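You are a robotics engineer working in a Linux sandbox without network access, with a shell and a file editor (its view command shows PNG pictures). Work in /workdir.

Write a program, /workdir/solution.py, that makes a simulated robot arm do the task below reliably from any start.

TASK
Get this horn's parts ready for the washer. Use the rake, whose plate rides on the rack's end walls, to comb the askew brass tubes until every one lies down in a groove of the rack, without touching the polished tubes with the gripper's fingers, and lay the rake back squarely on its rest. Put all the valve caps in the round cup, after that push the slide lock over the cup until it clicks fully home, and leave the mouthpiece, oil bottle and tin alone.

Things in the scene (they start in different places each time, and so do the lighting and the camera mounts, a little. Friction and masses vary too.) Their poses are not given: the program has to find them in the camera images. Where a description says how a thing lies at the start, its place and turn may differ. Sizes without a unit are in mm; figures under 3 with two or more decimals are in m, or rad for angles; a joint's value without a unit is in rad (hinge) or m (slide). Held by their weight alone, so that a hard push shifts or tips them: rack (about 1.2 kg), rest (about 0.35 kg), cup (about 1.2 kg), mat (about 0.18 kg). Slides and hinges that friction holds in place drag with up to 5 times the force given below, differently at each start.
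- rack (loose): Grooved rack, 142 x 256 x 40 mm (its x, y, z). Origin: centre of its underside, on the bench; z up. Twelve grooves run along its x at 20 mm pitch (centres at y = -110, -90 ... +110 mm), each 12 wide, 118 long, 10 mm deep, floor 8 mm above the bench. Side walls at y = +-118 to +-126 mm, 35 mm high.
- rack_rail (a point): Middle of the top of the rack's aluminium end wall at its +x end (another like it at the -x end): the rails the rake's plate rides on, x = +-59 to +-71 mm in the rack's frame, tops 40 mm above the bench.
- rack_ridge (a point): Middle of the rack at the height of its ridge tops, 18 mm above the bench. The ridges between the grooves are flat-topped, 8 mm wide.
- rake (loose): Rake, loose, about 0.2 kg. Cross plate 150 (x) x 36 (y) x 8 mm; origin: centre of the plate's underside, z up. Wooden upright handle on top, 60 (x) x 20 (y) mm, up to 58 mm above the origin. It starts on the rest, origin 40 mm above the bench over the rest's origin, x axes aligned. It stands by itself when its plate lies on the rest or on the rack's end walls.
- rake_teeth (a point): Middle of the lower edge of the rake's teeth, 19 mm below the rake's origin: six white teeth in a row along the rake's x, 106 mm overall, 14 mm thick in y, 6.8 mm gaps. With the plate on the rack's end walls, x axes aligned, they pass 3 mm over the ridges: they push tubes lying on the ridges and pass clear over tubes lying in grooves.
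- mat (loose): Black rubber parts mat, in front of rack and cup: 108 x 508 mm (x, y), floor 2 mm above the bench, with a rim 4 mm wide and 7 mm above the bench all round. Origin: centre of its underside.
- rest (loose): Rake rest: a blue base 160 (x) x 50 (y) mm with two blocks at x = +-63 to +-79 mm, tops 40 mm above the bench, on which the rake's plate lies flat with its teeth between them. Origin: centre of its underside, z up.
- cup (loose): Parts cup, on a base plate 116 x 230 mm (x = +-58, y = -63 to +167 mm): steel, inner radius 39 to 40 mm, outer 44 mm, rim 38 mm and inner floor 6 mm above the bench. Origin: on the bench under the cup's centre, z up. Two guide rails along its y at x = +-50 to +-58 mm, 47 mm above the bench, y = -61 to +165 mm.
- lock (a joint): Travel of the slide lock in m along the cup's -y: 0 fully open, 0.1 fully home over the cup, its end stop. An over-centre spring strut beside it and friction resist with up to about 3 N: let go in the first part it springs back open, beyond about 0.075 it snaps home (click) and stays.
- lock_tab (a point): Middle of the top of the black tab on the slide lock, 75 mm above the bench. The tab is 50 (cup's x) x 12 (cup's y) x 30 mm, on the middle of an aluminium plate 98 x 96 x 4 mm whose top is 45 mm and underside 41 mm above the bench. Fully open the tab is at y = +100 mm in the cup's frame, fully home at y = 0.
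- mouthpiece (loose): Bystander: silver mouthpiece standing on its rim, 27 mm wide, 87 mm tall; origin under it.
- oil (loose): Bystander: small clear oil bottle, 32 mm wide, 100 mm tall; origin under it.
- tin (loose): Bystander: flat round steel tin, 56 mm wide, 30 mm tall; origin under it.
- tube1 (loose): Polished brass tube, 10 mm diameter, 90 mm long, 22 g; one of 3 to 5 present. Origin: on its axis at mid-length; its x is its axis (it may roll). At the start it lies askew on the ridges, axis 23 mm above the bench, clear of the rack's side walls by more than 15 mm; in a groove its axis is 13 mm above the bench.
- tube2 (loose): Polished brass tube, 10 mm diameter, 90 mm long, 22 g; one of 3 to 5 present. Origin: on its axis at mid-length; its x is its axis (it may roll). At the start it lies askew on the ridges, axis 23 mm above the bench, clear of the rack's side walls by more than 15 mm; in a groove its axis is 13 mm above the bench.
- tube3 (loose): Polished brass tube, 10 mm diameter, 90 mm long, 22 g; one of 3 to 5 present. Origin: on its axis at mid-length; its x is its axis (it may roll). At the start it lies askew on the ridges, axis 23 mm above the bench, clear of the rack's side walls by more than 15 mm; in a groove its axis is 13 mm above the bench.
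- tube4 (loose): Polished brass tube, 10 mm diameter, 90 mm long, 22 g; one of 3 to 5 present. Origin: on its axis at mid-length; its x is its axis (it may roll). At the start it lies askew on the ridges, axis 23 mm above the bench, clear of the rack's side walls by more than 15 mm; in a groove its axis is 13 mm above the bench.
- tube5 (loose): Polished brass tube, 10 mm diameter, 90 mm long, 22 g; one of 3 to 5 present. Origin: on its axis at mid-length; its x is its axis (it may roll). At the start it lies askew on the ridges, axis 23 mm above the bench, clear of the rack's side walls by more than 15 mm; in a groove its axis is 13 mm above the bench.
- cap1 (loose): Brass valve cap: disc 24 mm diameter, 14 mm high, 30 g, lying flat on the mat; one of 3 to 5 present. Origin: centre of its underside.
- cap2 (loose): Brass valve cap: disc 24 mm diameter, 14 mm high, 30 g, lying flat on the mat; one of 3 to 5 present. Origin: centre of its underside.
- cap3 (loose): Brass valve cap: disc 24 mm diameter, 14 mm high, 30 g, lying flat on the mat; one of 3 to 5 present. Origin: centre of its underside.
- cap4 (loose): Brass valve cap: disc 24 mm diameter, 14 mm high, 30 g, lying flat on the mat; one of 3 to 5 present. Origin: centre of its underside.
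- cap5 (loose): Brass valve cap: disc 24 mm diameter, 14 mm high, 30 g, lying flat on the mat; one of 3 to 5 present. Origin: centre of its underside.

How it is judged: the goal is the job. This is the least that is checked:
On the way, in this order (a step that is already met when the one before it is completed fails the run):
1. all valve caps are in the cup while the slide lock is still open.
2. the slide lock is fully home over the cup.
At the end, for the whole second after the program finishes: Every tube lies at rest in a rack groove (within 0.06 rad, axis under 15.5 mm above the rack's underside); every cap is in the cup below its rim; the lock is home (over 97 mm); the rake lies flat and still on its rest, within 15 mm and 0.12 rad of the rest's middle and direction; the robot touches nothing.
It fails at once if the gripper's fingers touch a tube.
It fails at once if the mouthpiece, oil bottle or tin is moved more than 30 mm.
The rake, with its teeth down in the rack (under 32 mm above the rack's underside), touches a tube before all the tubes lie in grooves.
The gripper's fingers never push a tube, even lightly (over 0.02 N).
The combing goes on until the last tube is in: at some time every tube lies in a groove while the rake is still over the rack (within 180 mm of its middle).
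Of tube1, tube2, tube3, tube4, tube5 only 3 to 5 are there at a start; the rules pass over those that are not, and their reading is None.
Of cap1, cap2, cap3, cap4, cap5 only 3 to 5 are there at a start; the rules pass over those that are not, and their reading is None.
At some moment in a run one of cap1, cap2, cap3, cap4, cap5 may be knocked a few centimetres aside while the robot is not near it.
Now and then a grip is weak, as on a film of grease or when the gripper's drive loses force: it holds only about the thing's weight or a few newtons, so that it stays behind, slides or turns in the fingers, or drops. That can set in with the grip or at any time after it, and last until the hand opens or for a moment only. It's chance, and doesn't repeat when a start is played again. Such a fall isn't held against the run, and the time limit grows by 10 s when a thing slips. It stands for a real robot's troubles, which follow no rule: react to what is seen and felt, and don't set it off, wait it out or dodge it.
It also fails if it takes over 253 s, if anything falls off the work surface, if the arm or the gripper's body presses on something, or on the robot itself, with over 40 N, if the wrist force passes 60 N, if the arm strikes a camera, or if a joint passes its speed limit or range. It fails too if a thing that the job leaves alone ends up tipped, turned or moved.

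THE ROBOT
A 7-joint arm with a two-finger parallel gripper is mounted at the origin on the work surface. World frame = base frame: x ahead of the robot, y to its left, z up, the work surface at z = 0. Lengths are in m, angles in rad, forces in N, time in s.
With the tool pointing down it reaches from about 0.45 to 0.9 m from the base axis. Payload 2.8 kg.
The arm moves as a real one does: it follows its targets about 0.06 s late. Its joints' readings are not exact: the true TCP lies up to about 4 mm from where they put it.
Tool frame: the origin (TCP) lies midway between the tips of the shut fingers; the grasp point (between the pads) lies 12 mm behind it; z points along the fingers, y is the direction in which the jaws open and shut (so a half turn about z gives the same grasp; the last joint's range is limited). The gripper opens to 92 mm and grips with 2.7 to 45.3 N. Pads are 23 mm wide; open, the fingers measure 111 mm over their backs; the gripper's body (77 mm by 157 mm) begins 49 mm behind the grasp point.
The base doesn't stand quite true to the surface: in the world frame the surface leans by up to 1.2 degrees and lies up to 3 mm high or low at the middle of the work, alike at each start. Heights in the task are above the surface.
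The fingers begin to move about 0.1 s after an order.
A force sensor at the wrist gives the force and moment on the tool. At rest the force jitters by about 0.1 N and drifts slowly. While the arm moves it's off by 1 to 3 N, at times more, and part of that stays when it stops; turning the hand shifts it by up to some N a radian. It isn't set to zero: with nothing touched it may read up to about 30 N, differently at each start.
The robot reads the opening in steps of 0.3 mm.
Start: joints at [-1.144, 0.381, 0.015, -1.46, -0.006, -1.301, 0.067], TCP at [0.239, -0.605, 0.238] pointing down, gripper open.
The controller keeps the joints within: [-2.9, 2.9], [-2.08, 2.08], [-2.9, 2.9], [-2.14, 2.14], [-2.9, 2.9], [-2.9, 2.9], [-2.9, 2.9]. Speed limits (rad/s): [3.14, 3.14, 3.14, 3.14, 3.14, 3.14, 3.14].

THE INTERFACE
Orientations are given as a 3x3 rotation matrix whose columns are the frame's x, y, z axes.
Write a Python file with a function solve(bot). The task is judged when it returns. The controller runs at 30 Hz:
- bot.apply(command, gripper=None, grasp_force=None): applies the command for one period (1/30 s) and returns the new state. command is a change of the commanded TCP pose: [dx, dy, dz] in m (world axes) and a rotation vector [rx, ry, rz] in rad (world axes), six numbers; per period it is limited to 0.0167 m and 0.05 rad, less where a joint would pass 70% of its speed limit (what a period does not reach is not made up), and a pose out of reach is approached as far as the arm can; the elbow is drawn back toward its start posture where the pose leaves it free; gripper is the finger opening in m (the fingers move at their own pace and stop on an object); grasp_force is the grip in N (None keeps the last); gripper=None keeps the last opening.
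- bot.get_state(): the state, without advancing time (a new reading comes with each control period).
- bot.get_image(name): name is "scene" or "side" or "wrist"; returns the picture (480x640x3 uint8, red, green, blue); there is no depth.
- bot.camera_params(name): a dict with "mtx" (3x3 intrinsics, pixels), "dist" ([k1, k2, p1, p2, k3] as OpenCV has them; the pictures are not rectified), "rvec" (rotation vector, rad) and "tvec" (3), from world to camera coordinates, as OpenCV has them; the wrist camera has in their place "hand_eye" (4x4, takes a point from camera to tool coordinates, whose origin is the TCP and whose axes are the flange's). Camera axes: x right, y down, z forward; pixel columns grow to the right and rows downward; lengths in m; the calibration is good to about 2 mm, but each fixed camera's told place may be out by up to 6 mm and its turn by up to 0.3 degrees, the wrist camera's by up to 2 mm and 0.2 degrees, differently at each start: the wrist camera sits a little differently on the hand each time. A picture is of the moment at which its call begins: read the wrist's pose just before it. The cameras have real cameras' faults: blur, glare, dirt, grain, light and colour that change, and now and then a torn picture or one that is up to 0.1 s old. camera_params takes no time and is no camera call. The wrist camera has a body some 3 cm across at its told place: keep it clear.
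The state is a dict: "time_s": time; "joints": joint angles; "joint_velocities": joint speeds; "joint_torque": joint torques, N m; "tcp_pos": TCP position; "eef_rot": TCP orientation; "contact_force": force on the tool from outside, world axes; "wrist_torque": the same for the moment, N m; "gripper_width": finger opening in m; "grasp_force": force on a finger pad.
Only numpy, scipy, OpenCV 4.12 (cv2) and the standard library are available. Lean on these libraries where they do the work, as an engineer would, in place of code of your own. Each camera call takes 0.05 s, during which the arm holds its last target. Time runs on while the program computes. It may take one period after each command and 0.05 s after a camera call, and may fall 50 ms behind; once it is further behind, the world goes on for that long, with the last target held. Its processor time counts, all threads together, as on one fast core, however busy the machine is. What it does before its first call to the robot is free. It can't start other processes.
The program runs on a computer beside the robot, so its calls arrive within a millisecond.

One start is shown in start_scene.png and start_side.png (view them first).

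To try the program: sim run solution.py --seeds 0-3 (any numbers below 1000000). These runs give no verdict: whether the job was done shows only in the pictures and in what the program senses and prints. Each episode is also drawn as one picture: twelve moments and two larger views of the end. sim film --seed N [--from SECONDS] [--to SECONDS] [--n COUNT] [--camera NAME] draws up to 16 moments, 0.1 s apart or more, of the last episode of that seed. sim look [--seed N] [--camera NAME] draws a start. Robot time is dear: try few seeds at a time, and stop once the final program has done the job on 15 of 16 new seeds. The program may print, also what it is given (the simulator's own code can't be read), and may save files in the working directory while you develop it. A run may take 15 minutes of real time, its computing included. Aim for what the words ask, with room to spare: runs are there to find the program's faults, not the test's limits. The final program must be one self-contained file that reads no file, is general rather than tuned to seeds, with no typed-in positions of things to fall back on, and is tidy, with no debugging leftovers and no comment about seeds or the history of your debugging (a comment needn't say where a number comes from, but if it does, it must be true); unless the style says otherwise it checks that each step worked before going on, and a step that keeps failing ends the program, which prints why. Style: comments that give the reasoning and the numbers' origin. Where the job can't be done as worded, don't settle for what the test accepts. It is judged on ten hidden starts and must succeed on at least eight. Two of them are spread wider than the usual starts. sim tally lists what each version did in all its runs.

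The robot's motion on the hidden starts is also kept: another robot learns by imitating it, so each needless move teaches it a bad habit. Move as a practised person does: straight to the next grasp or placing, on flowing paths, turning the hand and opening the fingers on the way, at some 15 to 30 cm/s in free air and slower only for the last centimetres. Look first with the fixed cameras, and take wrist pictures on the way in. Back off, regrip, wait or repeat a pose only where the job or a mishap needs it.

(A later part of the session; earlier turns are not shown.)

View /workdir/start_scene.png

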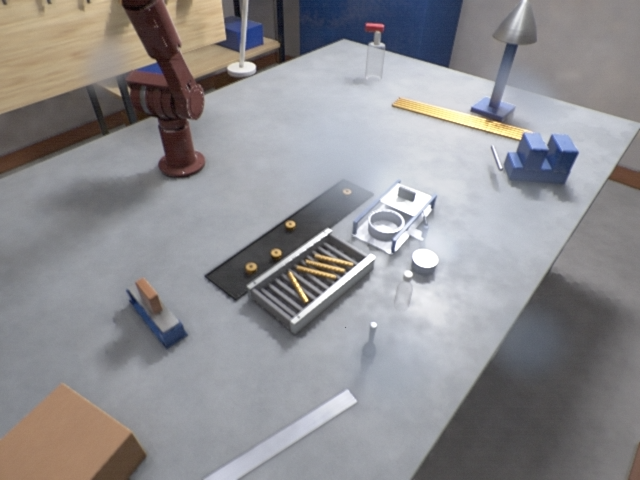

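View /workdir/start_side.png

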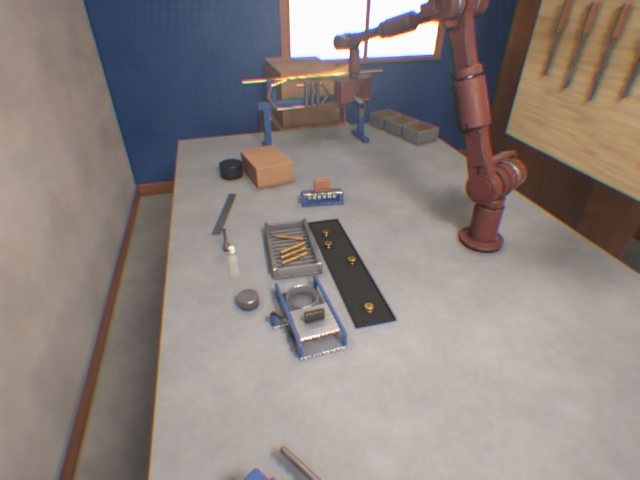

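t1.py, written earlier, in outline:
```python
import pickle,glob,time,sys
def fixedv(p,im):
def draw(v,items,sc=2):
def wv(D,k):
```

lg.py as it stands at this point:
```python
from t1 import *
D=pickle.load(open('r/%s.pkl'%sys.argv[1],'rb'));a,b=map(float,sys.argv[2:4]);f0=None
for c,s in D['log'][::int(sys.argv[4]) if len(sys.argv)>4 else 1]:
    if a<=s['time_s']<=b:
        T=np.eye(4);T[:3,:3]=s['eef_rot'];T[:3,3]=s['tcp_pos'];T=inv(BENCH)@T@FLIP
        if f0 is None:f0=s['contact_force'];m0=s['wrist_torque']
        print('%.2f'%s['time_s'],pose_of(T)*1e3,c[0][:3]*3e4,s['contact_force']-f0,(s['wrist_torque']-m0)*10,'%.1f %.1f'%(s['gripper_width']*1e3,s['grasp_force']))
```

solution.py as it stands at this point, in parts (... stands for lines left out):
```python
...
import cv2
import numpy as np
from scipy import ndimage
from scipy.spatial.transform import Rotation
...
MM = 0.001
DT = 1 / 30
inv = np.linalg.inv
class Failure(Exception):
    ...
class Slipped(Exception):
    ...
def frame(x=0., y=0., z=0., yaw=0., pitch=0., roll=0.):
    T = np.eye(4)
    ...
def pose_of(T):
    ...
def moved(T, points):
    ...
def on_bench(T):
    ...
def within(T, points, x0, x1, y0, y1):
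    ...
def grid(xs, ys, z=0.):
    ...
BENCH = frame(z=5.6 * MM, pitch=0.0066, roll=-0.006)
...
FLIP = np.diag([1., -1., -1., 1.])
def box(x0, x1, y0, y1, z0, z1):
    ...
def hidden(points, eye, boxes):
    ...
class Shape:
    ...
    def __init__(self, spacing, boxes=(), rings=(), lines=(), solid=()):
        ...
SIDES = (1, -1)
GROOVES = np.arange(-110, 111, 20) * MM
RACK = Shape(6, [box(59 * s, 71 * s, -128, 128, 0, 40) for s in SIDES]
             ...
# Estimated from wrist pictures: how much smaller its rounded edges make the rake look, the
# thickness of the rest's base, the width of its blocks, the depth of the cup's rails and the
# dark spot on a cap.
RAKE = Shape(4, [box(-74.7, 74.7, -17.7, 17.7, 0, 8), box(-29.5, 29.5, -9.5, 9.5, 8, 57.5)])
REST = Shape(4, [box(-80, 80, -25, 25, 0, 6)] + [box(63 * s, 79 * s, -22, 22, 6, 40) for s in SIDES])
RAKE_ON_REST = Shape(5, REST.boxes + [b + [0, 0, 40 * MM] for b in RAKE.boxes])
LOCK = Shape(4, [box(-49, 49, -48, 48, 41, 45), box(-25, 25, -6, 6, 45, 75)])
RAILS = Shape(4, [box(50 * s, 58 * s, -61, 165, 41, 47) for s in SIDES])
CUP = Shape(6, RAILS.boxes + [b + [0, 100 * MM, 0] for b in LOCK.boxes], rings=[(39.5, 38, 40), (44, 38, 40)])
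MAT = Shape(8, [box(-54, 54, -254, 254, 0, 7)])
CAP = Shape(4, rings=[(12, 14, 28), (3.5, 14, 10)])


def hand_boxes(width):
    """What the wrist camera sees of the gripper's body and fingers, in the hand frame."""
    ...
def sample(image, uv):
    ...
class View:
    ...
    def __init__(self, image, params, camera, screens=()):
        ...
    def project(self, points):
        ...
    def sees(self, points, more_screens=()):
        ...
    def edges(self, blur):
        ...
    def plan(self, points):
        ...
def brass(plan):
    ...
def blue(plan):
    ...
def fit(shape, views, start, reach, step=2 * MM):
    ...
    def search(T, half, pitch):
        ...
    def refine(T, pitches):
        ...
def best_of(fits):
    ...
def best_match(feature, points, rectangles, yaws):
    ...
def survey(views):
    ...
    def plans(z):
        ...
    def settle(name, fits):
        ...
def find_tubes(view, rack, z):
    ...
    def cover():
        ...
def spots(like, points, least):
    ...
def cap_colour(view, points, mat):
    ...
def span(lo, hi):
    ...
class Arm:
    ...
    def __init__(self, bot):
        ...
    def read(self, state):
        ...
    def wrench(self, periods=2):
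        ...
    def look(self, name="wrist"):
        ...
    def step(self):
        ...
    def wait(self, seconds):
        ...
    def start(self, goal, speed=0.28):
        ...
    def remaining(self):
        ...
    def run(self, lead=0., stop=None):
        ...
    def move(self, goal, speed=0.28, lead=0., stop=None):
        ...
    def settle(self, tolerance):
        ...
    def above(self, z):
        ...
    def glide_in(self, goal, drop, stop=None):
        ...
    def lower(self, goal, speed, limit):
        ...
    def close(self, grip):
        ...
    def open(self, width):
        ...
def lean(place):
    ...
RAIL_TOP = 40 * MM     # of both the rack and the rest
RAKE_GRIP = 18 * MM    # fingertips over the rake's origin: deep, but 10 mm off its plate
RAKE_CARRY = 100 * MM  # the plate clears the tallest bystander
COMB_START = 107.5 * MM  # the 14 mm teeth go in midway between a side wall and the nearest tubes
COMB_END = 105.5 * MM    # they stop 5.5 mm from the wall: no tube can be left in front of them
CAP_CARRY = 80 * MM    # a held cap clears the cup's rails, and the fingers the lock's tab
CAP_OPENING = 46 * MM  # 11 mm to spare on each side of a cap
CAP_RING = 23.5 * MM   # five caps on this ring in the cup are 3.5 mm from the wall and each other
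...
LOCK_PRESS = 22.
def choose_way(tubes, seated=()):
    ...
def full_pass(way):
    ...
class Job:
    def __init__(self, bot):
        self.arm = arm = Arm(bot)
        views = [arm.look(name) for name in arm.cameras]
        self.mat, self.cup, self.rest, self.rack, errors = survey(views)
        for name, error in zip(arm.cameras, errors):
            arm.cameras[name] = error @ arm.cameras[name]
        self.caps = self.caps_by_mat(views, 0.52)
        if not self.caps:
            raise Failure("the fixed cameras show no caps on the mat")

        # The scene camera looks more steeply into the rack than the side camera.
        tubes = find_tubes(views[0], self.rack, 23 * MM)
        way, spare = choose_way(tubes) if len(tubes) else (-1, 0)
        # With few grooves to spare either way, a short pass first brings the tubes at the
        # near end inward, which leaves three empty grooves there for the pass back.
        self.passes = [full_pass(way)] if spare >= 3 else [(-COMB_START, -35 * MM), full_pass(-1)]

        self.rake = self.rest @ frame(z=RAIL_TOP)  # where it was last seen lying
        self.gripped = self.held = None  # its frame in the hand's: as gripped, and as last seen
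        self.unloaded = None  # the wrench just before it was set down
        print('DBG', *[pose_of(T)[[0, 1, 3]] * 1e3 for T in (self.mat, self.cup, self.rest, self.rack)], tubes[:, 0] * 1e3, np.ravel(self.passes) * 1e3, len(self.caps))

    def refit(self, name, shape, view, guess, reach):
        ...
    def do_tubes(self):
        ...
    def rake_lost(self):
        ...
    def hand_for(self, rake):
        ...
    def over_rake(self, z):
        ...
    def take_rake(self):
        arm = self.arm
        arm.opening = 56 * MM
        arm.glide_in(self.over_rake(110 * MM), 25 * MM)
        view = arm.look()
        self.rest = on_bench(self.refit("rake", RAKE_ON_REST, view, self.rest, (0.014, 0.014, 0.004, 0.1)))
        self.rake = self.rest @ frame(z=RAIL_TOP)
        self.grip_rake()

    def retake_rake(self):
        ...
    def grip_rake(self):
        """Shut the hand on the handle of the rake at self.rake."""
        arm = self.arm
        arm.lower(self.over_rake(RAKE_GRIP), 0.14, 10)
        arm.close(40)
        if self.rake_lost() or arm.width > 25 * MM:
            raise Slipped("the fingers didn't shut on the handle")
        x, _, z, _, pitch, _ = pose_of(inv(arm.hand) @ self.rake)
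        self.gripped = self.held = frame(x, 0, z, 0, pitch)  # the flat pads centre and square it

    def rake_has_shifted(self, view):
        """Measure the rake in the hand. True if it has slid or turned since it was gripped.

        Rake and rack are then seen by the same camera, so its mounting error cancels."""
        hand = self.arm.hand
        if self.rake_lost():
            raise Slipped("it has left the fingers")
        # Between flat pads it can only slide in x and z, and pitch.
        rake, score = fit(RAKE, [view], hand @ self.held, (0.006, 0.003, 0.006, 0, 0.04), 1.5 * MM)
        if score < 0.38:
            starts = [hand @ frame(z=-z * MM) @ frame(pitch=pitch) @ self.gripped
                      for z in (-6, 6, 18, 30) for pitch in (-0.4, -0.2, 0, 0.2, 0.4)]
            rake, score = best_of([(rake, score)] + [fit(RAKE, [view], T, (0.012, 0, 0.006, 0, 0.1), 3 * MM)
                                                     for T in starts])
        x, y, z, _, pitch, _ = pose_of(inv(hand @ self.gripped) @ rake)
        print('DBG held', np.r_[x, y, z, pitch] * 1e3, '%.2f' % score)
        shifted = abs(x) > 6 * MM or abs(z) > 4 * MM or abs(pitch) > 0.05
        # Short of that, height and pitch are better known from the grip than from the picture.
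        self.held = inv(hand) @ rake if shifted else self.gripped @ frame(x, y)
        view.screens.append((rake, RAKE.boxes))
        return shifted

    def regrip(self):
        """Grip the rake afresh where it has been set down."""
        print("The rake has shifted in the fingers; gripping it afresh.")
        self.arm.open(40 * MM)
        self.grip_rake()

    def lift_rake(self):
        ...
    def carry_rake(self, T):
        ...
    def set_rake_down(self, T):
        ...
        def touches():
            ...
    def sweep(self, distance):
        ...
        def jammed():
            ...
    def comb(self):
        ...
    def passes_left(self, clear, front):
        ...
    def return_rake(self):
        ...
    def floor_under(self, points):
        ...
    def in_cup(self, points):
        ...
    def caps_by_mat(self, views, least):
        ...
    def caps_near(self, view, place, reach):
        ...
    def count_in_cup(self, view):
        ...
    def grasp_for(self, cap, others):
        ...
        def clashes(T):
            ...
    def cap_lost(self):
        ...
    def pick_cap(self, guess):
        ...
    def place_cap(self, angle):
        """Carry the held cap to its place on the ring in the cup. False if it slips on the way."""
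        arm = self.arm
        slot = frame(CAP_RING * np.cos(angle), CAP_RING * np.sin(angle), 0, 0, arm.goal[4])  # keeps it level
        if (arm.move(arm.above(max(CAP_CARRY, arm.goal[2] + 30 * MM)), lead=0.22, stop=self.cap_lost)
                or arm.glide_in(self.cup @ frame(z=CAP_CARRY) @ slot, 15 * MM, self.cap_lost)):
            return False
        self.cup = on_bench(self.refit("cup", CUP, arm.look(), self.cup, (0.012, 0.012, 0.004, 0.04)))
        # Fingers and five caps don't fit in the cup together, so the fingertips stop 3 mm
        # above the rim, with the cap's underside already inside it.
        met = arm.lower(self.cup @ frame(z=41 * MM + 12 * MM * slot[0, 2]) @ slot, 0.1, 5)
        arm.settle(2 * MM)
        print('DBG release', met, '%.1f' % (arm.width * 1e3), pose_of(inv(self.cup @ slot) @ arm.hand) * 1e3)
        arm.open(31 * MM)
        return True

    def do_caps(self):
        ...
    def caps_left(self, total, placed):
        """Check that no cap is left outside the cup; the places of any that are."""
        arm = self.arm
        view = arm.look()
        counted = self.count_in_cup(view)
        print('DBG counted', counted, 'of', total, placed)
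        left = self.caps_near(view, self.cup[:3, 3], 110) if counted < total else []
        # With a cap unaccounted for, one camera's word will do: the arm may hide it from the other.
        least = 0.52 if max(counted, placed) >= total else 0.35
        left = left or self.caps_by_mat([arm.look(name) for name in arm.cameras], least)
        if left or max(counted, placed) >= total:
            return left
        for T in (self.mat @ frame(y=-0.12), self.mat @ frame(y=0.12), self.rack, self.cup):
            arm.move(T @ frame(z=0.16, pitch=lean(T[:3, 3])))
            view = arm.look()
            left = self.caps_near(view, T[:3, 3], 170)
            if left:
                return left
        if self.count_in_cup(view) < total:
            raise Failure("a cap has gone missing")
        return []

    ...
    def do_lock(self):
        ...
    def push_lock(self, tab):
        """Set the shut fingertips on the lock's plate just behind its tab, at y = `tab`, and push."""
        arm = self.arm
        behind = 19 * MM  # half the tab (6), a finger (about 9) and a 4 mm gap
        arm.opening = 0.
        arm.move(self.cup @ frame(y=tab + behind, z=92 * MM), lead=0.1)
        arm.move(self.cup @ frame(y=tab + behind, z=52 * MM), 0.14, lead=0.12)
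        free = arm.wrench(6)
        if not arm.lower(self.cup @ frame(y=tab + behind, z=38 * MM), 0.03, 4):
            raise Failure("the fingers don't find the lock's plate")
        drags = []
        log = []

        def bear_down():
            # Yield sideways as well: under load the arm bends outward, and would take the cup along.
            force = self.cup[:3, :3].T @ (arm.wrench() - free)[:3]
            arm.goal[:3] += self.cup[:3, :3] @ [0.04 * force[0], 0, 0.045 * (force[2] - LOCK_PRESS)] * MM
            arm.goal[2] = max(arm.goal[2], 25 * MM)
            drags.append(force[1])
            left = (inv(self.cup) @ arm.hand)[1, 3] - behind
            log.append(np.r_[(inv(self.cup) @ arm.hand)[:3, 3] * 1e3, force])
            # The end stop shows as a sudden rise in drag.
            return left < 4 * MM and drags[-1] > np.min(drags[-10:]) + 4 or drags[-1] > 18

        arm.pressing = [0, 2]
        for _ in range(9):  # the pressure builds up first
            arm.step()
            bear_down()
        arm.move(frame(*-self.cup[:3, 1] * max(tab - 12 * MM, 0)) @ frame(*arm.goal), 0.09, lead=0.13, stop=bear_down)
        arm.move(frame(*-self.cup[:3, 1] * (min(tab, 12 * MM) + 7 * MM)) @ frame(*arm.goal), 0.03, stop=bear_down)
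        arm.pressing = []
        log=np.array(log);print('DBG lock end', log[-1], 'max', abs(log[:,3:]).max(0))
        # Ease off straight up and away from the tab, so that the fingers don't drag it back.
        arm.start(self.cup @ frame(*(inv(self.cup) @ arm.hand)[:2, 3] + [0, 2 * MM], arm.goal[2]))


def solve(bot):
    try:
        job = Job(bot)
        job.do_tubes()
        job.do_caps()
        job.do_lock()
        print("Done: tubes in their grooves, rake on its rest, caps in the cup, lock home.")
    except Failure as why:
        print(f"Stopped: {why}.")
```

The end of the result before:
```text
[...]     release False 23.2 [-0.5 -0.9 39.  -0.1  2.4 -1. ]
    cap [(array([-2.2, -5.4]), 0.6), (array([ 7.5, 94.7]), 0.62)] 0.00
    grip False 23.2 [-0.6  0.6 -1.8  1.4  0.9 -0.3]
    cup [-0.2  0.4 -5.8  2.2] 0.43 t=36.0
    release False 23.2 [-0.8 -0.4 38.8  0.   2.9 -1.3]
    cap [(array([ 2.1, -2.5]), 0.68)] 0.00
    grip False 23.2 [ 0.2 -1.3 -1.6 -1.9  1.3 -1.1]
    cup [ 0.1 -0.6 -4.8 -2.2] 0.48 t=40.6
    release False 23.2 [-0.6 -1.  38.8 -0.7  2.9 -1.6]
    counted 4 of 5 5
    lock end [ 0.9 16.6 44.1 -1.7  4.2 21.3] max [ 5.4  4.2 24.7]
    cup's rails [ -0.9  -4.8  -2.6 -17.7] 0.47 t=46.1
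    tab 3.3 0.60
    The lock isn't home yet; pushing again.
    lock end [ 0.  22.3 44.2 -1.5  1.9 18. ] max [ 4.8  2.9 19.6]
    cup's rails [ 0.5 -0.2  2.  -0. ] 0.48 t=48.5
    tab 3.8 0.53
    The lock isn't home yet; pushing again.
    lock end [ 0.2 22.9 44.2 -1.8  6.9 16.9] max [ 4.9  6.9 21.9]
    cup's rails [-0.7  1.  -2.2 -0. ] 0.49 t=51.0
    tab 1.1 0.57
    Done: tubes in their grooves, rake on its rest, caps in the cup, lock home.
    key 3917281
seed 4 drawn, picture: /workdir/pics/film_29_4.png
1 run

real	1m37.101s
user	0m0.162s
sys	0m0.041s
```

```bash
cd /workdir; cat > t6.py <<'E'
from t1 import *
o=[]
for k in sys.argv[1:]:
    D=pickle.load(open('r/%s.pkl'%k,'rb'));W=[i for i,x in enumerate(D['im']) if x[0]=='wrist'];S=[i for i,x in enumerate(D['im']) if x[0]=='scene'][-1]
    for i in (S-1,S+2): o.append(cv2.resize(D['im'][i][2][90:400,90:570,::-1],None,fx=1.7,fy=1.7,interpolation=cv2.INTER_CUBIC))
tile(o,2)
E
python3 t6.py 3989704 4124230 3967816 3917281
```

View /workdir/m.png

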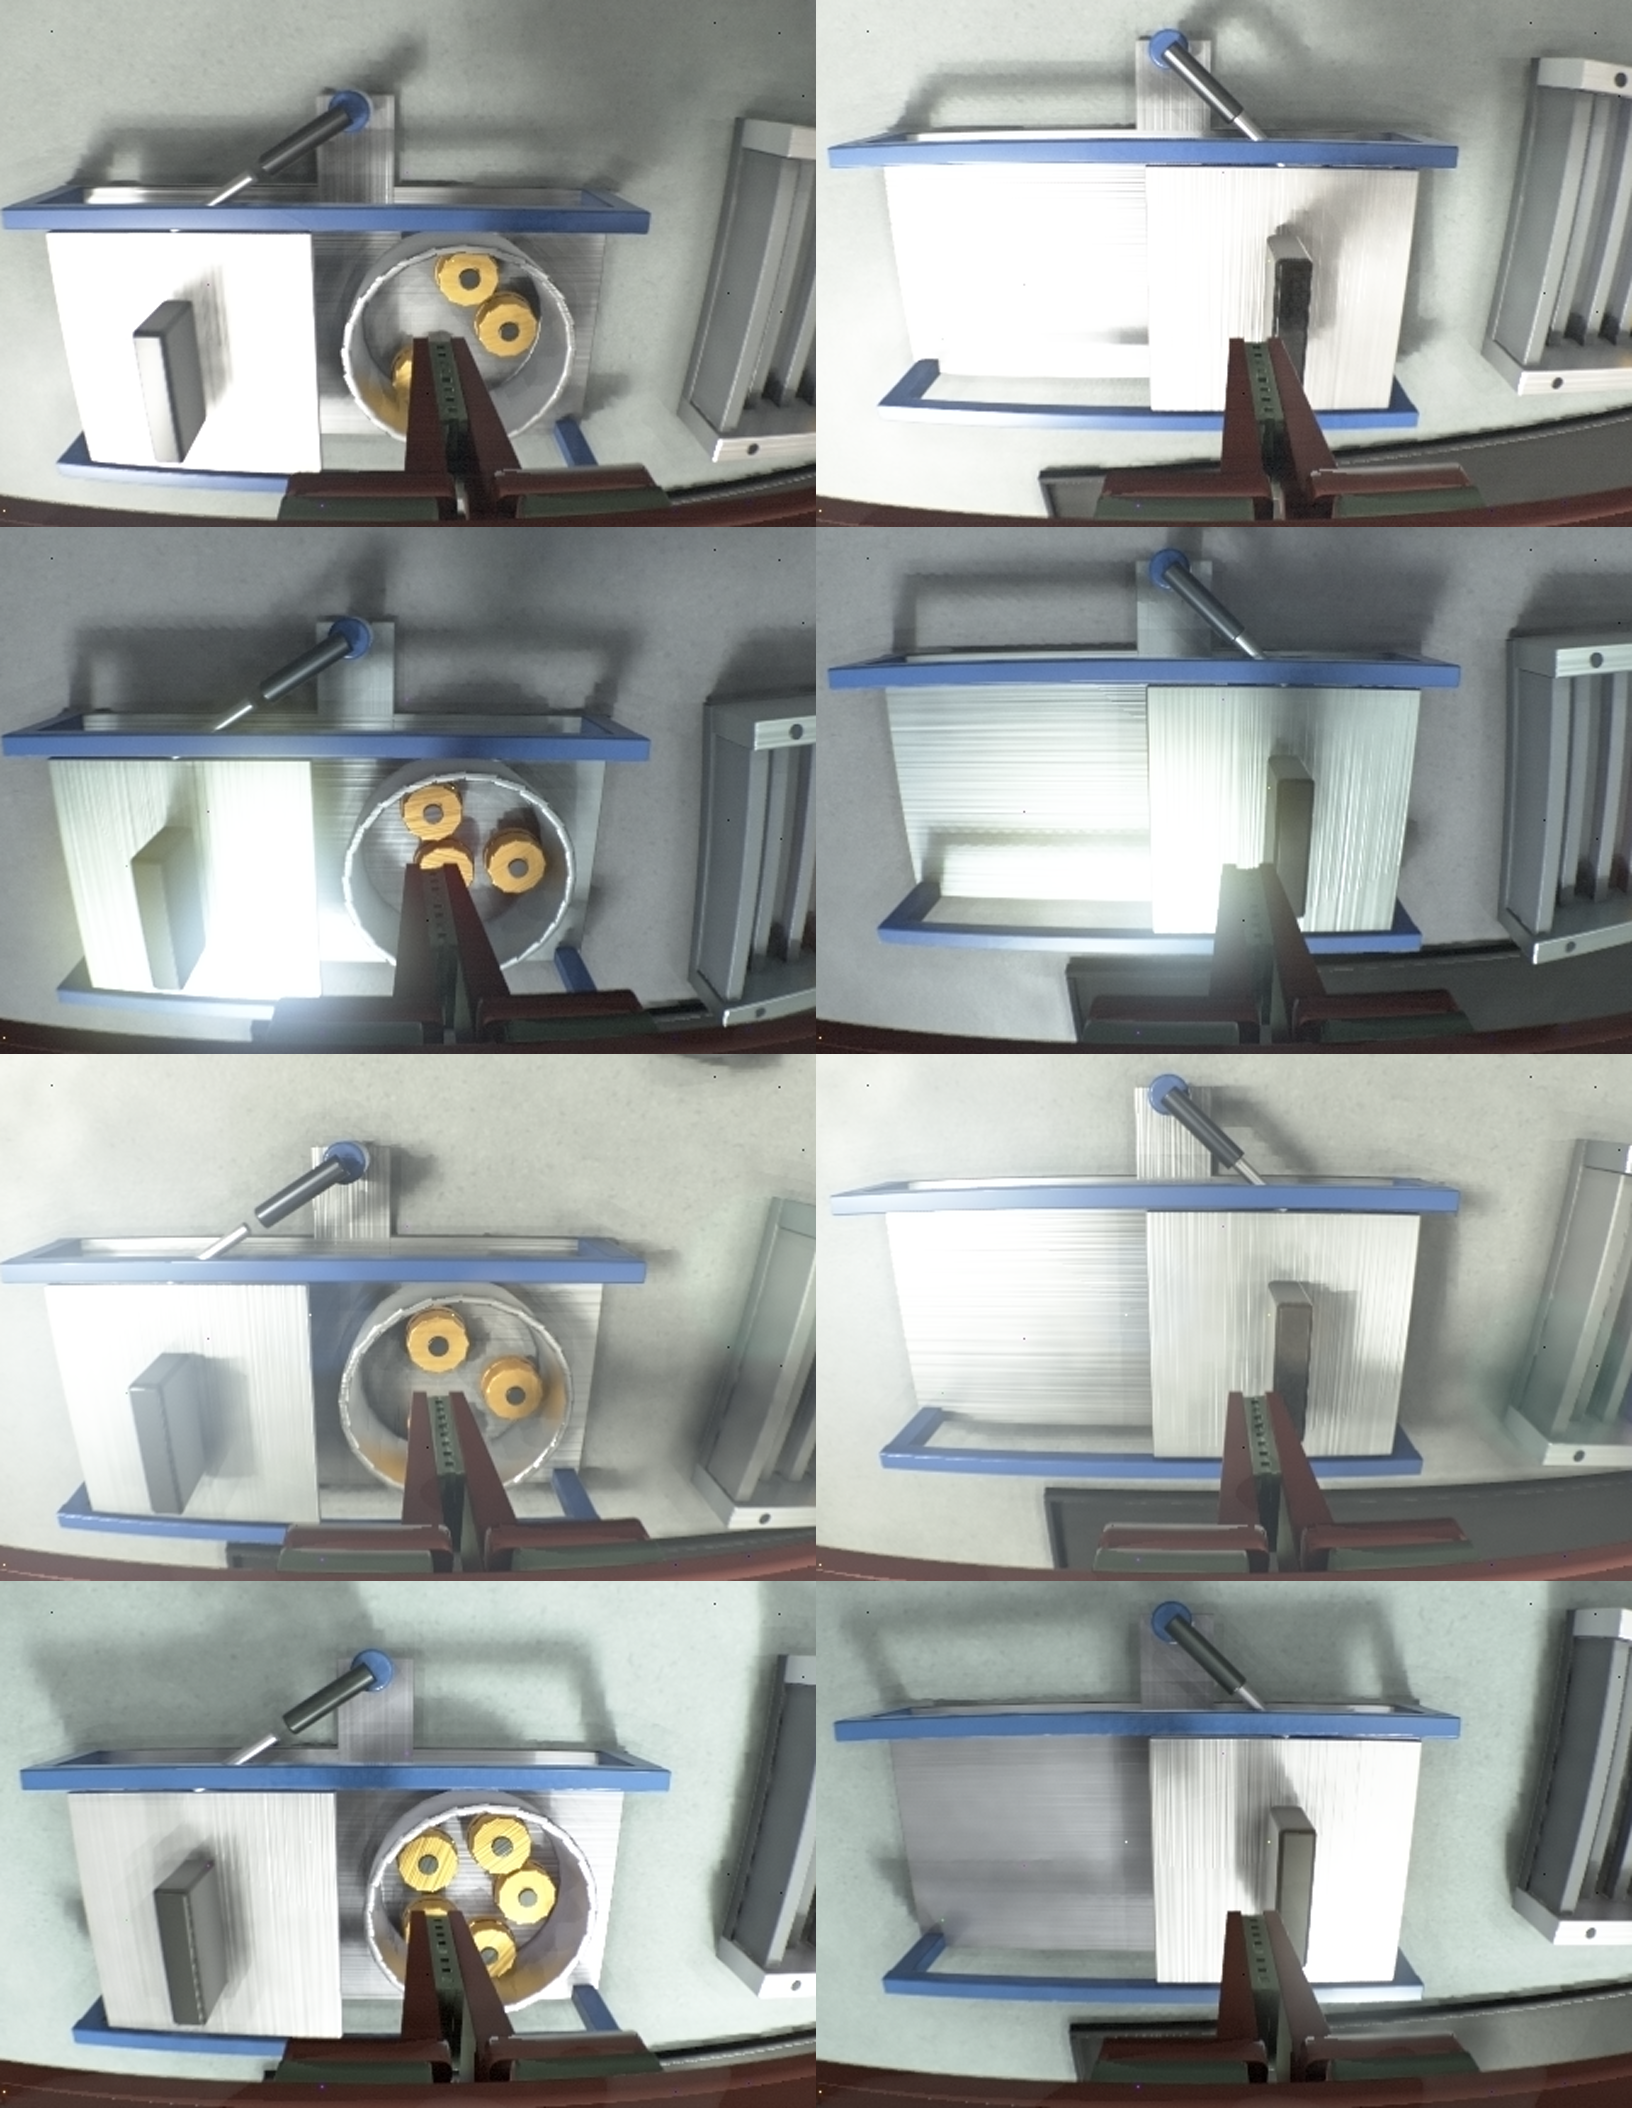

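```bash
cd /workdir; sim film --seed 0 --from 33.4 --to 34.5 --n 12 --camera wrist; python3 lg.py 3989704 33.1 34.3; python3 lg.py 3989704 35.3 38.5 2
```

```text
picture: /workdir/pics/part_1_0.png
33.14 [630.  252.   66.3 -75.9  -0.3   1.3] [ -8.7  -8.5 -32. ] [0. 0. 0.] [0. 0. 0.] 23.2 20.0
33.17 [629.5 252.   65.7 -75.7   0.4   0.7] [ -5.3 -10.8 -27. ] [ 0.1 -0.3  1. ] [-0.1 -0.1  0.1] 23.2 20.0
33.21 [629.1 252.1  64.8 -75.4   0.4   0.5] [ -3.1 -11.4 -42.6] [ 0.2 -0.1  0.7] [ 0.  -0.1  0.1] 23.2 20.0
33.24 [628.8 252.1  63.6 -75.    0.2   0.5] [ -1.5 -12.3 -66.8] [ 0.1 -0.3  0.6] [-0.1 -0.1  0.1] 23.2 20.0
33.27 [628.5 252.2  61.8 -74.5   0.    0.4] [ -0.2 -13.1 -88.2] [ 0.5 -0.1  1.2] [-0.2 -0.   0. ] 23.2 20.0
33.31 [628.3 252.4  59.3 -74.   -0.    0.6] [  0.9 -13.4 -97.8] [-0.2  0.4  1. ] [ 0.3 -0.   0.1] 23.2 20.0
33.34 [628.2 252.1  56.1 -74.4   0.1   0.8] [  2.  -13.4 -98. ] [-0.  -0.2  1. ] [ 0.3 -0.   0.1] 23.2 20.0
33.38 [628.3 251.4  52.6 -75.    0.1   0.5] [   2.4  -13.4 -103.1] [-0.7 -0.2  1.1] [ 0.2 -0.1  0.1] 23.2 20.0
33.41 [628.4 250.6  48.9 -75.9   0.4   0.1] [  2.2 -11.5 -92.5] [-0.3 -0.6  0.4] [-0.1 -0.  -0.1] 23.2 20.0
33.44 [628.4 249.8  45.4 -76.3   0.9  -0.3] [  1.9  -8.2 -69.8] [-0.2 -0.5  0.3] [ 0.  -0.1  0.1] 23.2 20.0
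33.48 [628.4 248.9  42.3 -76.9   1.6  -0.7] [  1.8  -4.7 -40.1] [-0.6  0.2 -0. ] [0.2 0.  0. ] 23.2 20.0
33.51 [628.4 248.1  40.1 -77.6   2.3  -1. ] [  1.8  -1.3 -16. ] [-0.9  0.  -0.3] [0.  0.1 0.1] 23.2 20.0
33.54 [628.5 247.3  38.8 -78.4   2.7  -1.3] [ 1.8  1.8 -1.9] [-0.7 -0.4 -0.1] [0.1 0.  0.1] 23.2 20.0
33.58 [628.8 246.6  38.5 -79.3   2.8  -1.4] [ 1.4  4.8 -0. ] [-0.4 -0.2 -0.1] [-0.1  0.1  0.2] 23.2 20.0
33.61 [629.2 245.8  38.6 -80.2   2.4  -1.4] [ 0.4  7.6 -0. ] [-0.1 -0.3  0.6] [-0.1  0.  -0. ] 23.2 20.0
33.64 [629.7 245.2  38.5 -80.7   1.4  -1.5] [-1.1 10.3  8.7] [ 0.3 -1.1  0.3] [-0.9 -0.4  0.1] 23.2 20.0
33.67 [629.8 245.5  38.5 -80.2   1.1  -1.2] [-3.  10.9  8.8] [-0.1 -0.5  0.6] [-0.1 -0.1  0. ] 26.0 0.0
33.71 [629.6 246.2  38.5 -79.4   1.2  -0.8] [-3.1 10.9  8.9] [-0.3 -0.2  0.9] [ 0.1 -0.   0.2] 28.4 0.0
33.74 [629.5 246.7  38.4 -78.9   1.   -0.5] [-2.6  9.   8.8] [-0.4 -0.3  0.1] [0. 0. 0.] 29.7 0.0
33.77 [629.4 247.2  38.4 -78.4   0.9  -0.3] [-2.2  6.9 11.1] [-0.2 -0.3  0.7] [0.1 0.1 0.1] 30.3 0.0
33.81 [629.4 247.7  38.5 -77.8   0.6  -0.1] [-1.8  5.3 25.3] [-0.  -0.3  0.7] [-0.1 -0.   0.1] 30.6 0.0
33.84 [629.1 248.   38.9 -77.4   1.   -0.3] [-1.5  3.8 42.5] [ 0.2 -0.3  0.5] [ 0.1 -0.2  0. ] 30.9 0.0
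33.88 [628.6 248.   39.7 -77.1   1.9  -0.7] [-0.2  3.  77. ] [-0.  -0.6  0.6] [ 0.1 -0.2  0. ] 28.1 0.0
33.91 [627.9 248.   41.3 -76.7   3.   -1.4] [  1.9   2.9 114.3] [ 0.  -0.7  0.5] [-0.1 -0.2 -0. ] 22.2 0.0
33.94 [627.  247.8  43.9 -76.5   4.7  -2.3] [  4.6   3.3 148.7] [-0.1 -0.5 -0.3] [-0.2 -0.1  0.1] 15.1 0.0
33.98 [626.1 247.5  48.  -76.3   6.8  -3.5] [  8.    4.3 175.1] [-0.7 -0.7 -0.4] [-0.2  0.   0. ] 8.0 0.0
34.01 [625.6 247.3  53.5 -76.1   8.8  -4.7] [ 11.1   5.2 189.3] [-2.2 -1.3  1.6] [-0.8  1.5  0. ] 4.0 0.0
34.04 [626.3 247.7  60.  -75.9   6.9  -3.6] [ 12.    5.9 189.3] [ 0.1 -0.7  1.1] [-0.  -0.   0.1] 1.9 0.0
34.08 [627.4 248.3  67.  -75.6   4.3  -2.2] [ 10.5   4.4 175. ] [-0.4 -0.2  1.2] [ 0.  -0.1  0.1] 0.9 0.0
34.11 [628.5 248.9  73.8 -75.4   1.2  -0.5] [  6.4   2.1 148.7] [-0.2 -0.4  1.5] [-0.1 -0.   0.1] 0.6 0.0
34.14 [629.6 249.6  79.9 -75.1  -2.1   1.5] [  2.1  -0.4 114.3] [ 0.  -0.7  1.4] [ 0.1 -0.   0.1] 0.3 0.0
34.17 [630.6 250.3  85.  -74.9  -5.1   3.1] [-2.1 -3.1 77. ] [-0.1 -0.7  1.1] [ 0.1 -0.6  0. ] 0.3 0.0
35.33 [618.2 360.1  75.3 -76.   -2.5   2.4] [  -4.   -11.6 -137.7] [0. 0. 0.] [0. 0. 0.] 0.3 0.0
35.39 [617.7 358.7  65.2 -76.2  -1.1   1.1] [  -5.9   -9.5 -118.2] [ 0.2  0.1 -0.8] [-0.1 -0.1 -0. ] 0.3 0.0
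35.46 [616.8 356.9  56.4 -76.9   1.7  -1.3] [ -2.2  -2.6 -64.6] [-0.5 -0.5 -0.9] [-0.1 -0.1  0.1] 0.3 0.0
35.52 [616.4 355.5  51.3 -77.7   3.5  -2.9] [  0.6   3.3 -22.6] [ 0.1 -0.3 -0.9] [-0.1 -0.1  0.1] 0.3 0.0
35.59 [616.6 354.5  49.6 -78.6   3.9  -3.6] [  1.    7.7 -28.5] [-0.  -0.3 -0.6] [-0.1 -0.1  0.1] 0.3 0.0
35.66 [617.4 354.2  48.5 -79.4   2.4  -2.7] [ -0.8  10.2 -27.2] [ 0.3  0.1 -0.6] [-0.1 -0.2  0. ] 0.3 0.0
35.73 [618.2 354.1  46.9 -80.    0.2  -1. ] [ -4.1  10.6 -29.5] [ 0.   0.4 -0.5] [-0. -0.  0.] 0.3 0.0
35.79 [618.8 354.4  45.  -79.8  -1.7   0.1] [ -6.9  10.6 -30.4] [ 0.   0.1 -0.5] [-0.2 -0.1  0.2] 0.3 0.0
35.86 [618.7 354.5  44.5 -78.3  -2.4  -1.6] [ -7.4   9.2 -32.9] [-1.4 -1.3  7.4] [-2.9  2.5  0. ] 0.3 3.8
35.92 [618.7 354.5  44.5 -76.3  -3.5  -3.5] [ -2.    9.4 -18. ] [-1.6 -1.7  8.1] [-3.2  2.8 -0.1] 0.3 4.2
35.99 [618.7 354.5  44.5 -75.9  -3.7  -4. ] [ -1.6   9.4 -18.5] [-1.4 -1.6  7.9] [-3.   2.5 -0.1] 0.3 4.1
36.06 [618.7 354.5  44.5 -76.1  -3.6  -4.2] [ -1.7   9.4 -17.6] [-2.3 -1.8 11.1] [-3.5  4.4 -0.2] 0.3 5.7
36.12 [618.8 354.5  44.4 -76.4  -3.5  -4.4] [ -2.8   9.6 -12.9] [-3.6 -2.5 14.3] [-4.5  6.9 -0.3] 0.3 7.3
36.19 [618.8 354.5  44.4 -77.2  -3.2  -4.2] [-4.5  8.7 -9.2] [-4.6 -2.7 16. ] [-5.4  8.8 -0.3] 0.3 8.1
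36.26 [618.8 354.5  44.4 -78.4  -2.8  -3.3] [ -6.9 -15.6  -7.3] [-4.8 -2.7 16.1] [-5.4  8.9 -0.1] 0.3 8.3
36.33 [618.8 354.5  44.3 -77.7  -3.   -1.9] [-10.5 -64.2  -6.5] [-5.1 -2.7 19.3] [-5.4 10.1 -0.2] 0.3 9.9
36.39 [618.7 354.5  44.3 -71.7  -6.9   1.4] [-11.8 -89.2  -3.1] [-0.4 -1.6 17. ] [-4.1  1.  -0.5] 0.3 8.8
36.46 [618.7 354.5  44.3 -68.9 -11.   10.6] [  -6.8 -101.8   -5.9] [ 0.   1.4 17.9] [ 1.3  1.  -0.7] 0.3 9.8
36.52 [618.4 352.   44.4 -67.8 -11.7  16.3] [  -5.9 -101.8   -6.8] [ 3.3  4.5 14.2] [ 5.3 -2.9 -0.3] 0.3 10.3
36.59 [618.  346.8  44.4 -67.1 -11.1  16.8] [  -3.8 -102.    -8.7] [ 1.3  5.2 15.9] [ 5.2 -0.7 -0.5] 0.3 11.3
36.66 [617.5 341.2  44.3 -67.  -10.4  17. ] [  -6.3 -101.8   -6.3] [ 0.1  5.1 17.6] [ 5.4  1.  -0.8] 0.3 12.3
36.73 [616.9 335.1  44.3 -67.1  -9.9  16.8] [  -7.2 -101.7   -4.5] [-0.3  5.1 18.5] [ 5.6  2.  -0.9] 0.3 12.7
36.79 [616.4 328.9  44.2 -67.3  -9.3  16.4] [  -8.  -101.7   -2.9] [-0.8  5.5 19.5] [ 5.9  2.5 -0.9] 0.3 13.0
36.86 [615.8 322.5  44.2 -67.6  -8.7  15.9] [  -8.3 -101.6   -1.6] [-1.6  5.  20.3] [ 6.1  3.2 -1.1] 0.3 13.0
36.92 [615.2 315.9  44.2 -68.1  -8.   15.2] [  -9.  -101.6   -0.9] [-1.4  5.7 20.4] [ 6.2  3.8 -1. ] 0.3 13.0
36.99 [614.6 309.2  44.2 -68.7  -7.2  14.2] [  -9.2 -101.6   -0.4] [-1.6  4.9 21.4] [ 5.9  4.2 -1.2] 0.3 12.9
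37.06 [614.  302.1  44.2 -69.3  -6.1  12.7] [  -9.1 -101.6    0.2] [-1.8  4.2 21.3] [ 5.7  3.9 -1.2] 0.3 12.4
37.12 [613.3 294.5  44.1 -70.2  -4.5  10.5] [  -9.2 -101.5    0.6] [-1.9  3.5 22. ] [ 5.4  3.3 -1.1] 0.3 11.8
37.19 [612.6 286.7  44.1 -71.2  -2.5   7.9] [ -8.5 -91.1   0.8] [-1.   2.8 21.4] [ 4.7  2.9 -0.9] 0.3 11.4
37.26 [612.  279.3  44.1 -72.9  -0.5   5.3] [ -5.1 -44.9   0.5] [-2.5  1.9 22.6] [ 3.6  4.9 -0.4] 0.3 11.5
37.33 [611.6 274.8  44.1 -74.6   0.6   3.4] [ -4.4 -15.8   1.3] [-2.7  1.7 22.8] [ 2.9  5.8 -0.2] 0.3 11.7
37.39 [611.4 273.3  44.1 -75.2   0.3   3.1] [ -4.8 -34.5   1.7] [-2.1  1.9 22.1] [ 3.1  4.6 -0.2] 0.3 11.4
37.46 [611.3 271.9  44.1 -74.9  -0.4   3.3] [ -4.3 -40.5   0.7] [-1.2  2.1 21.5] [ 3.3  3.  -0.2] 0.3 11.1
37.52 [611.1 269.2  44.1 -75.3  -0.3   2.5] [ -3.9 -40.5   0.1] [-1.6  1.8 21.5] [ 3.   3.4 -0. ] 0.3 11.2
37.59 [610.8 266.3  44.1 -75.7  -0.    1.6] [ -4.2 -40.5   0.3] [-1.6  2.  21.7] [ 3.   3.8 -0.1] 0.3 11.4
37.66 [610.6 263.5  44.1 -75.9   0.    1. ] [ -4.5 -39.5   0.4] [-2.1  1.8 22.3] [3.  3.9 0. ] 0.3 11.4
37.73 [610.3 260.8  44.1 -75.9  -0.    0.5] [ -4.8 -36.6   1.1] [-1.8  1.8 22.3] [ 3.   3.8 -0. ] 0.3 11.4
37.79 [610.1 258.2  44.1 -76.   -0.1   0.1] [ -4.4 -34.1   1.1] [-1.8  2.  22. ] [ 3.   3.6 -0. ] 0.3 11.3
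37.86 [609.9 255.8  44.1 -75.9  -0.3  -0.2] [ -4.4 -32.2   0.5] [-1.8  2.  21.9] [ 2.9  3.4 -0. ] 0.3 11.2
37.92 [609.8 254.8  44.1 -75.7  -1.3   1.9] [ -4.4 -31.1   0.5] [-1.8  4.7 21.4] [ 7.7  4.  -0. ] 0.3 11.1
37.99 [609.8 254.8  44.1 -75.2  -3.2   4.8] [ -3.9 -23.8  -0.1] [-2.6  6.7 21.2] [11.   5.7 -0.3] 0.3 11.1
38.06 [609.8 254.7  44.1 -74.5  -4.4   5.9] [ 2.  13.3  1.2] [-1.9  7.5 20.9] [12.3  4.  -0.4] 0.3 10.9
38.12 [609.8 254.7  44.2 -75.   -3.8   5.6] [40.3 41.8 60.1] [-1.1  6.9 17. ] [12.2  2.6 -0.3] 0.3 8.8
38.19 [609.4 254.   44.5 -76.6   1.5   1.2] [ 20.4  27.6 128.1] [2.8 4.  2.8] [ 6.3 -4.  -0. ] 0.3 1.8
38.26 [605.9 251.7  46.2 -77.   15.4  -8.6] [  2.8   2.8 189.5] [ 0.4  1.5 -3.3] [ 2.1 -1.5 -0.1] 0.3 0.7
38.33 [604.  250.4  54.4 -79.9  22.3 -12.6] [ 12.3  12.1 220.6] [ 0.6  2.1 -3.2] [ 3.2 -0.7 -0.3] 0.3 0.9
38.39 [604.8 249.7  68.5 -80.5  22.  -13.7] [ 12.2  12.1 209.8] [-0.1 -0.6 -0.4] [-0.1 -0.2  0. ] 0.3 0.0
38.46 [606.7 249.6  83.1 -81.7  19.3 -12.5] [ 11.9  11.8 161.3] [0.1 0.  0.2] [ 0.1 -0.2  0.1] 0.3 0.0
```

View /workdir/pics/part_1_0.png

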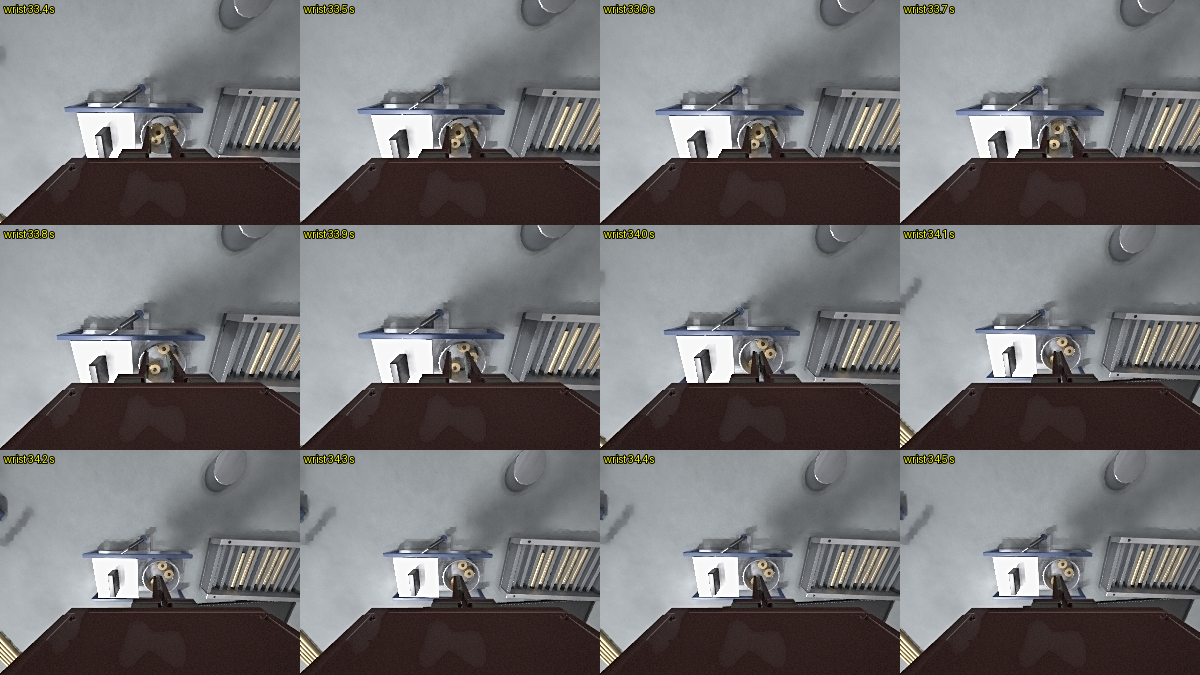

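```bash
cd /workdir; python3 - <<'E'
s=open('solution.py').read()
s=s.replace("""RAILS = Shape(4, [box(50 * s, 58 * s, -61, 165, 41, 47) for s in SIDES])
""","""# Only the rails' short ends tell where they are lengthwise, so those count many times over.
RAILS = Shape(4, [box(50 * s, 58 * s, -61, 165, 41, 47) for s in SIDES],
              lines=[[(50 * s, y, 47), (58 * s, y, 47)] for y in (-61, 165) for s in SIDES] * 12)
""")
# common offset
s=s.replace("""        self.rest = on_bench(self.refit("rake", RAKE_ON_REST, view, self.rest, (0.014, 0.014, 0.004, 0.1)))
        self.rake = self.rest @ frame(z=RAIL_TOP)
""","""        rest = on_bench(self.refit("rake", RAKE_ON_REST, view, self.rest, (0.018, 0.018, 0.004, 0.1)))
        # The fixed cameras misplace everything about alike, so the correction holds for all.
        shift = frame(*(rest - self.rest)[:3, 3])
        self.mat, self.rack, self.cup = shift @ self.mat, shift @ self.rack, shift @ self.cup
        self.caps = [moved(shift, cap) for cap in self.caps]
        arm.cameras = {name: shift @ camera for name, camera in arm.cameras.items()}
        self.rest, self.rake = rest, rest @ frame(z=RAIL_TOP)
""")
s=s.replace("""        self.gripped = self.held = frame(x, 0, z, 0, pitch)  # the flat pads centre and square it
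""","""        self.gripped = frame(x, 0, z, 0, pitch)  # the flat pads centre and square it
        # Height and pitch are better known from the grip than from a picture. What the
        # camera makes of them now is the mark against which any slip will show.
        rake, _ = fit(RAKE, [arm.look()], arm.hand @ self.gripped, (0.006, 0.003, 0.006, 0, 0.03), 1.5 * MM)
        self.first_seen = inv(arm.hand) @ rake
        x, y = (inv(self.gripped) @ self.first_seen)[:2, 3]
        self.gripped = self.held = self.gripped @ frame(x, y)
        print('DBG first', pose_of(inv(self.gripped) @ self.first_seen)[[2, 4]] * 1e3, x * 1e3, y * 1e3, _)
""")
s=s.replace("""        self.gripped = self.held = None  # its frame in the hand's: as gripped, and as last seen
""","""        self.gripped = self.first_seen = self.held = None  # its frame in the hand's
""")
a=s.index("    def rake_has_shifted");b=s.index("    def regrip")
s=s[:a]+'''    def rake_has_shifted(self, view):
        """Measure the rake in the hand. True if it has slid or turned since it was gripped.

        Rake and rack are then seen by the same camera, so its mounting error cancels."""
        hand = self.arm.hand
        if self.rake_lost():
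            raise Slipped("it has left the fingers")
        # Between flat pads it can only slide in x and z, and pitch.
        rake, score = fit(RAKE, [view], hand @ self.first_seen, (0.006, 0, 0.006, 0, 0.04), 1.5 * MM)
        if score < 0.4:
            starts = [hand @ frame(z=-z * MM, pitch=pitch) @ self.first_seen
                      for z in (0, 12, 24, 36) for pitch in (-0.4, -0.2, 0, 0.2, 0.4)]
            rake, score = best_of([(rake, score + 0.03)]
                                  + [fit(RAKE, [view], T, (0.012, 0, 0.006, 0, 0.1), 3 * MM) for T in starts])
        view.screens.append((rake, RAKE.boxes))
        slip = inv(hand @ self.first_seen) @ rake
        x, _, z, _, pitch, _ = pose_of(slip)
        print('DBG held', np.r_[x, z, pitch] * 1e3, '%.2f' % score)
        shifted = abs(x) > 5 * MM or abs(z) > 3.5 * MM or abs(pitch) > 0.05
        self.held = self.gripped @ (slip if shifted else frame(x))
        return shifted

'''+s[b:]
s=s.replace("""        met = arm.lower(self.cup @ frame(z=41 * MM""","""        arm.grip = 5  # a hard grip would flick it aside as it lets go
        met = arm.lower(self.cup @ frame(z=42 * MM""").replace("fingertips stop 3 mm","fingertips stop 4 mm")
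a=s.index("        drags = []\n");b=s.index("def solve(")
s=s[:a]+'''        axes = self.cup[:3, :3]
        drags = []
        log = []

        def bear_down(press, give):
            """Press down, yielding along the cup's x and y as `give` says: under load the arm
            bends sideways, and would take the cup along. The gains are in mm a newton."""
            force = axes.T @ (arm.wrench() - free)[:3]
            arm.goal[:3] += axes @ ((force - [0, 0, press]) * [*give, 0.05]) * MM
            arm.goal[2] = max(arm.goal[2], 25 * MM)
            drags.append(force[1])
            log.append(np.r_[(inv(self.cup) @ arm.hand)[:3, 3] * 1e3, force])

        def at_stop():
            bear_down(LOCK_PRESS, (0.07, 0))
            left = (inv(self.cup) @ arm.hand)[1, 3] - behind
            return (left < 4 * MM and drags[-1] > min(drags[-10:]) + 3.5) or drags[-1] > 18

        def hold(press):
            for _ in range(9):
                arm.step()
                bear_down(press, (0.1, 0.1))

        def push(distance, speed, lead):
            return arm.move(frame(*-axes[:, 1] * distance) @ frame(*arm.goal), speed, lead, at_stop)

        arm.pressing = [0, 1, 2]
        hold(LOCK_PRESS)
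        arm.pressing = [0, 2]
        # Briskly, then gently into the end stop, allowing for the gap if the fingertips slide.
        if not push(max(tab - 10 * MM, 0), 0.09, 0.17):
            push(min(tab, 10 * MM) + 9 * MM, 0.03, 0)
        print('DBG lock end', log[-1], 'max', abs(np.array(log)[:,3:]).max(0))
        arm.pressing = [0, 1, 2]
        hold(-3)  # ease off before lifting, or the arm would spring forward
        arm.pressing = []
        arm.goal[:3] = arm.pose[:3] + axes[:, 1] * 3 * MM


'''+s[b:]
s=s.replace("""        arm.goal[:3] = arm.pose[:3] + axes[:, 1] * 3 * MM
""","""        arm.start(frame(*axes[:, 1] * 5 * MM) @ frame(*arm.goal), 0.05)  # away from the tab
""")
s=s.replace("        left = self.caps_near(view, self.cup[:3, 3], 110) if counted < total else []","        left = self.caps_near(view, self.cup[:3, 3], 110)  # in case one bounced out")
s=s.replace("self.rack, self.cup):\n            arm.move(T","self.rack, self.cup @ frame(x=-0.06)):\n            arm.move(T")
open('solution.py','w').write(s)
E
cat > t7.py <<'E'
from t1 import *
for k,c in (('3989704',(608,238.7,-.079)),('4124230',(557,266,-.025)),('3967816',(603,155,.01)),('3917281',(592,262,-.042)),('3961724',(624,209,.075))):
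    D=pickle.load(open('r/%s.pkl'%k,'rb'));S=[i for i,x in enumerate(D['im']) if x[0]=='scene'][-1]
    for i in range(S+2,len(D['im'])):
      v=wv(D,i);g=frame(c[0]*MM,c[1]*MM,0,c[2]);t=time.process_time()
      cup,s=fit(RAILS,[v],g,(0.008, 0.03, 0.006, 0.06));lock,s2=fit(LOCK,[v],cup,(.002,.01))
      print(k,pose_of(inv(g)@cup)[:4]*1e3,pose_of(inv(cup)@lock)[:2]*1e3,'%.2f %.2f %.3f'%(s,s2,time.process_time()-t))
E
python3 t7.py
```

```text
3989704 [ -3.   -3.5  -0.8 -17.7] [-0.5 -0.4] 0.51 0.53 0.259
4124230 [ -1.3  -2.3  -1.  -14.2] [-0.2  0. ] 0.45 0.50 0.205
3967816 [ 0.2 -2.4 -1.6 -5.9] [-1.3  0.2] 0.43 0.56 0.194
3917281 [ -0.7  -1.3  -3.  -14.2] [0. 0.] 0.49 0.62 0.177
3917281 [ -0.3  -2.    1.4 -15.4] [0.4 1. ] 0.44 0.56 0.174
3917281 [ -1.   -2.7  -3.  -14.2] [-0.  0.] 0.47 0.61 0.191
3961724 [ 0.5 -0.   4.4 -5.9] [-1.  -0.2] 0.53 0.56 0.176
```

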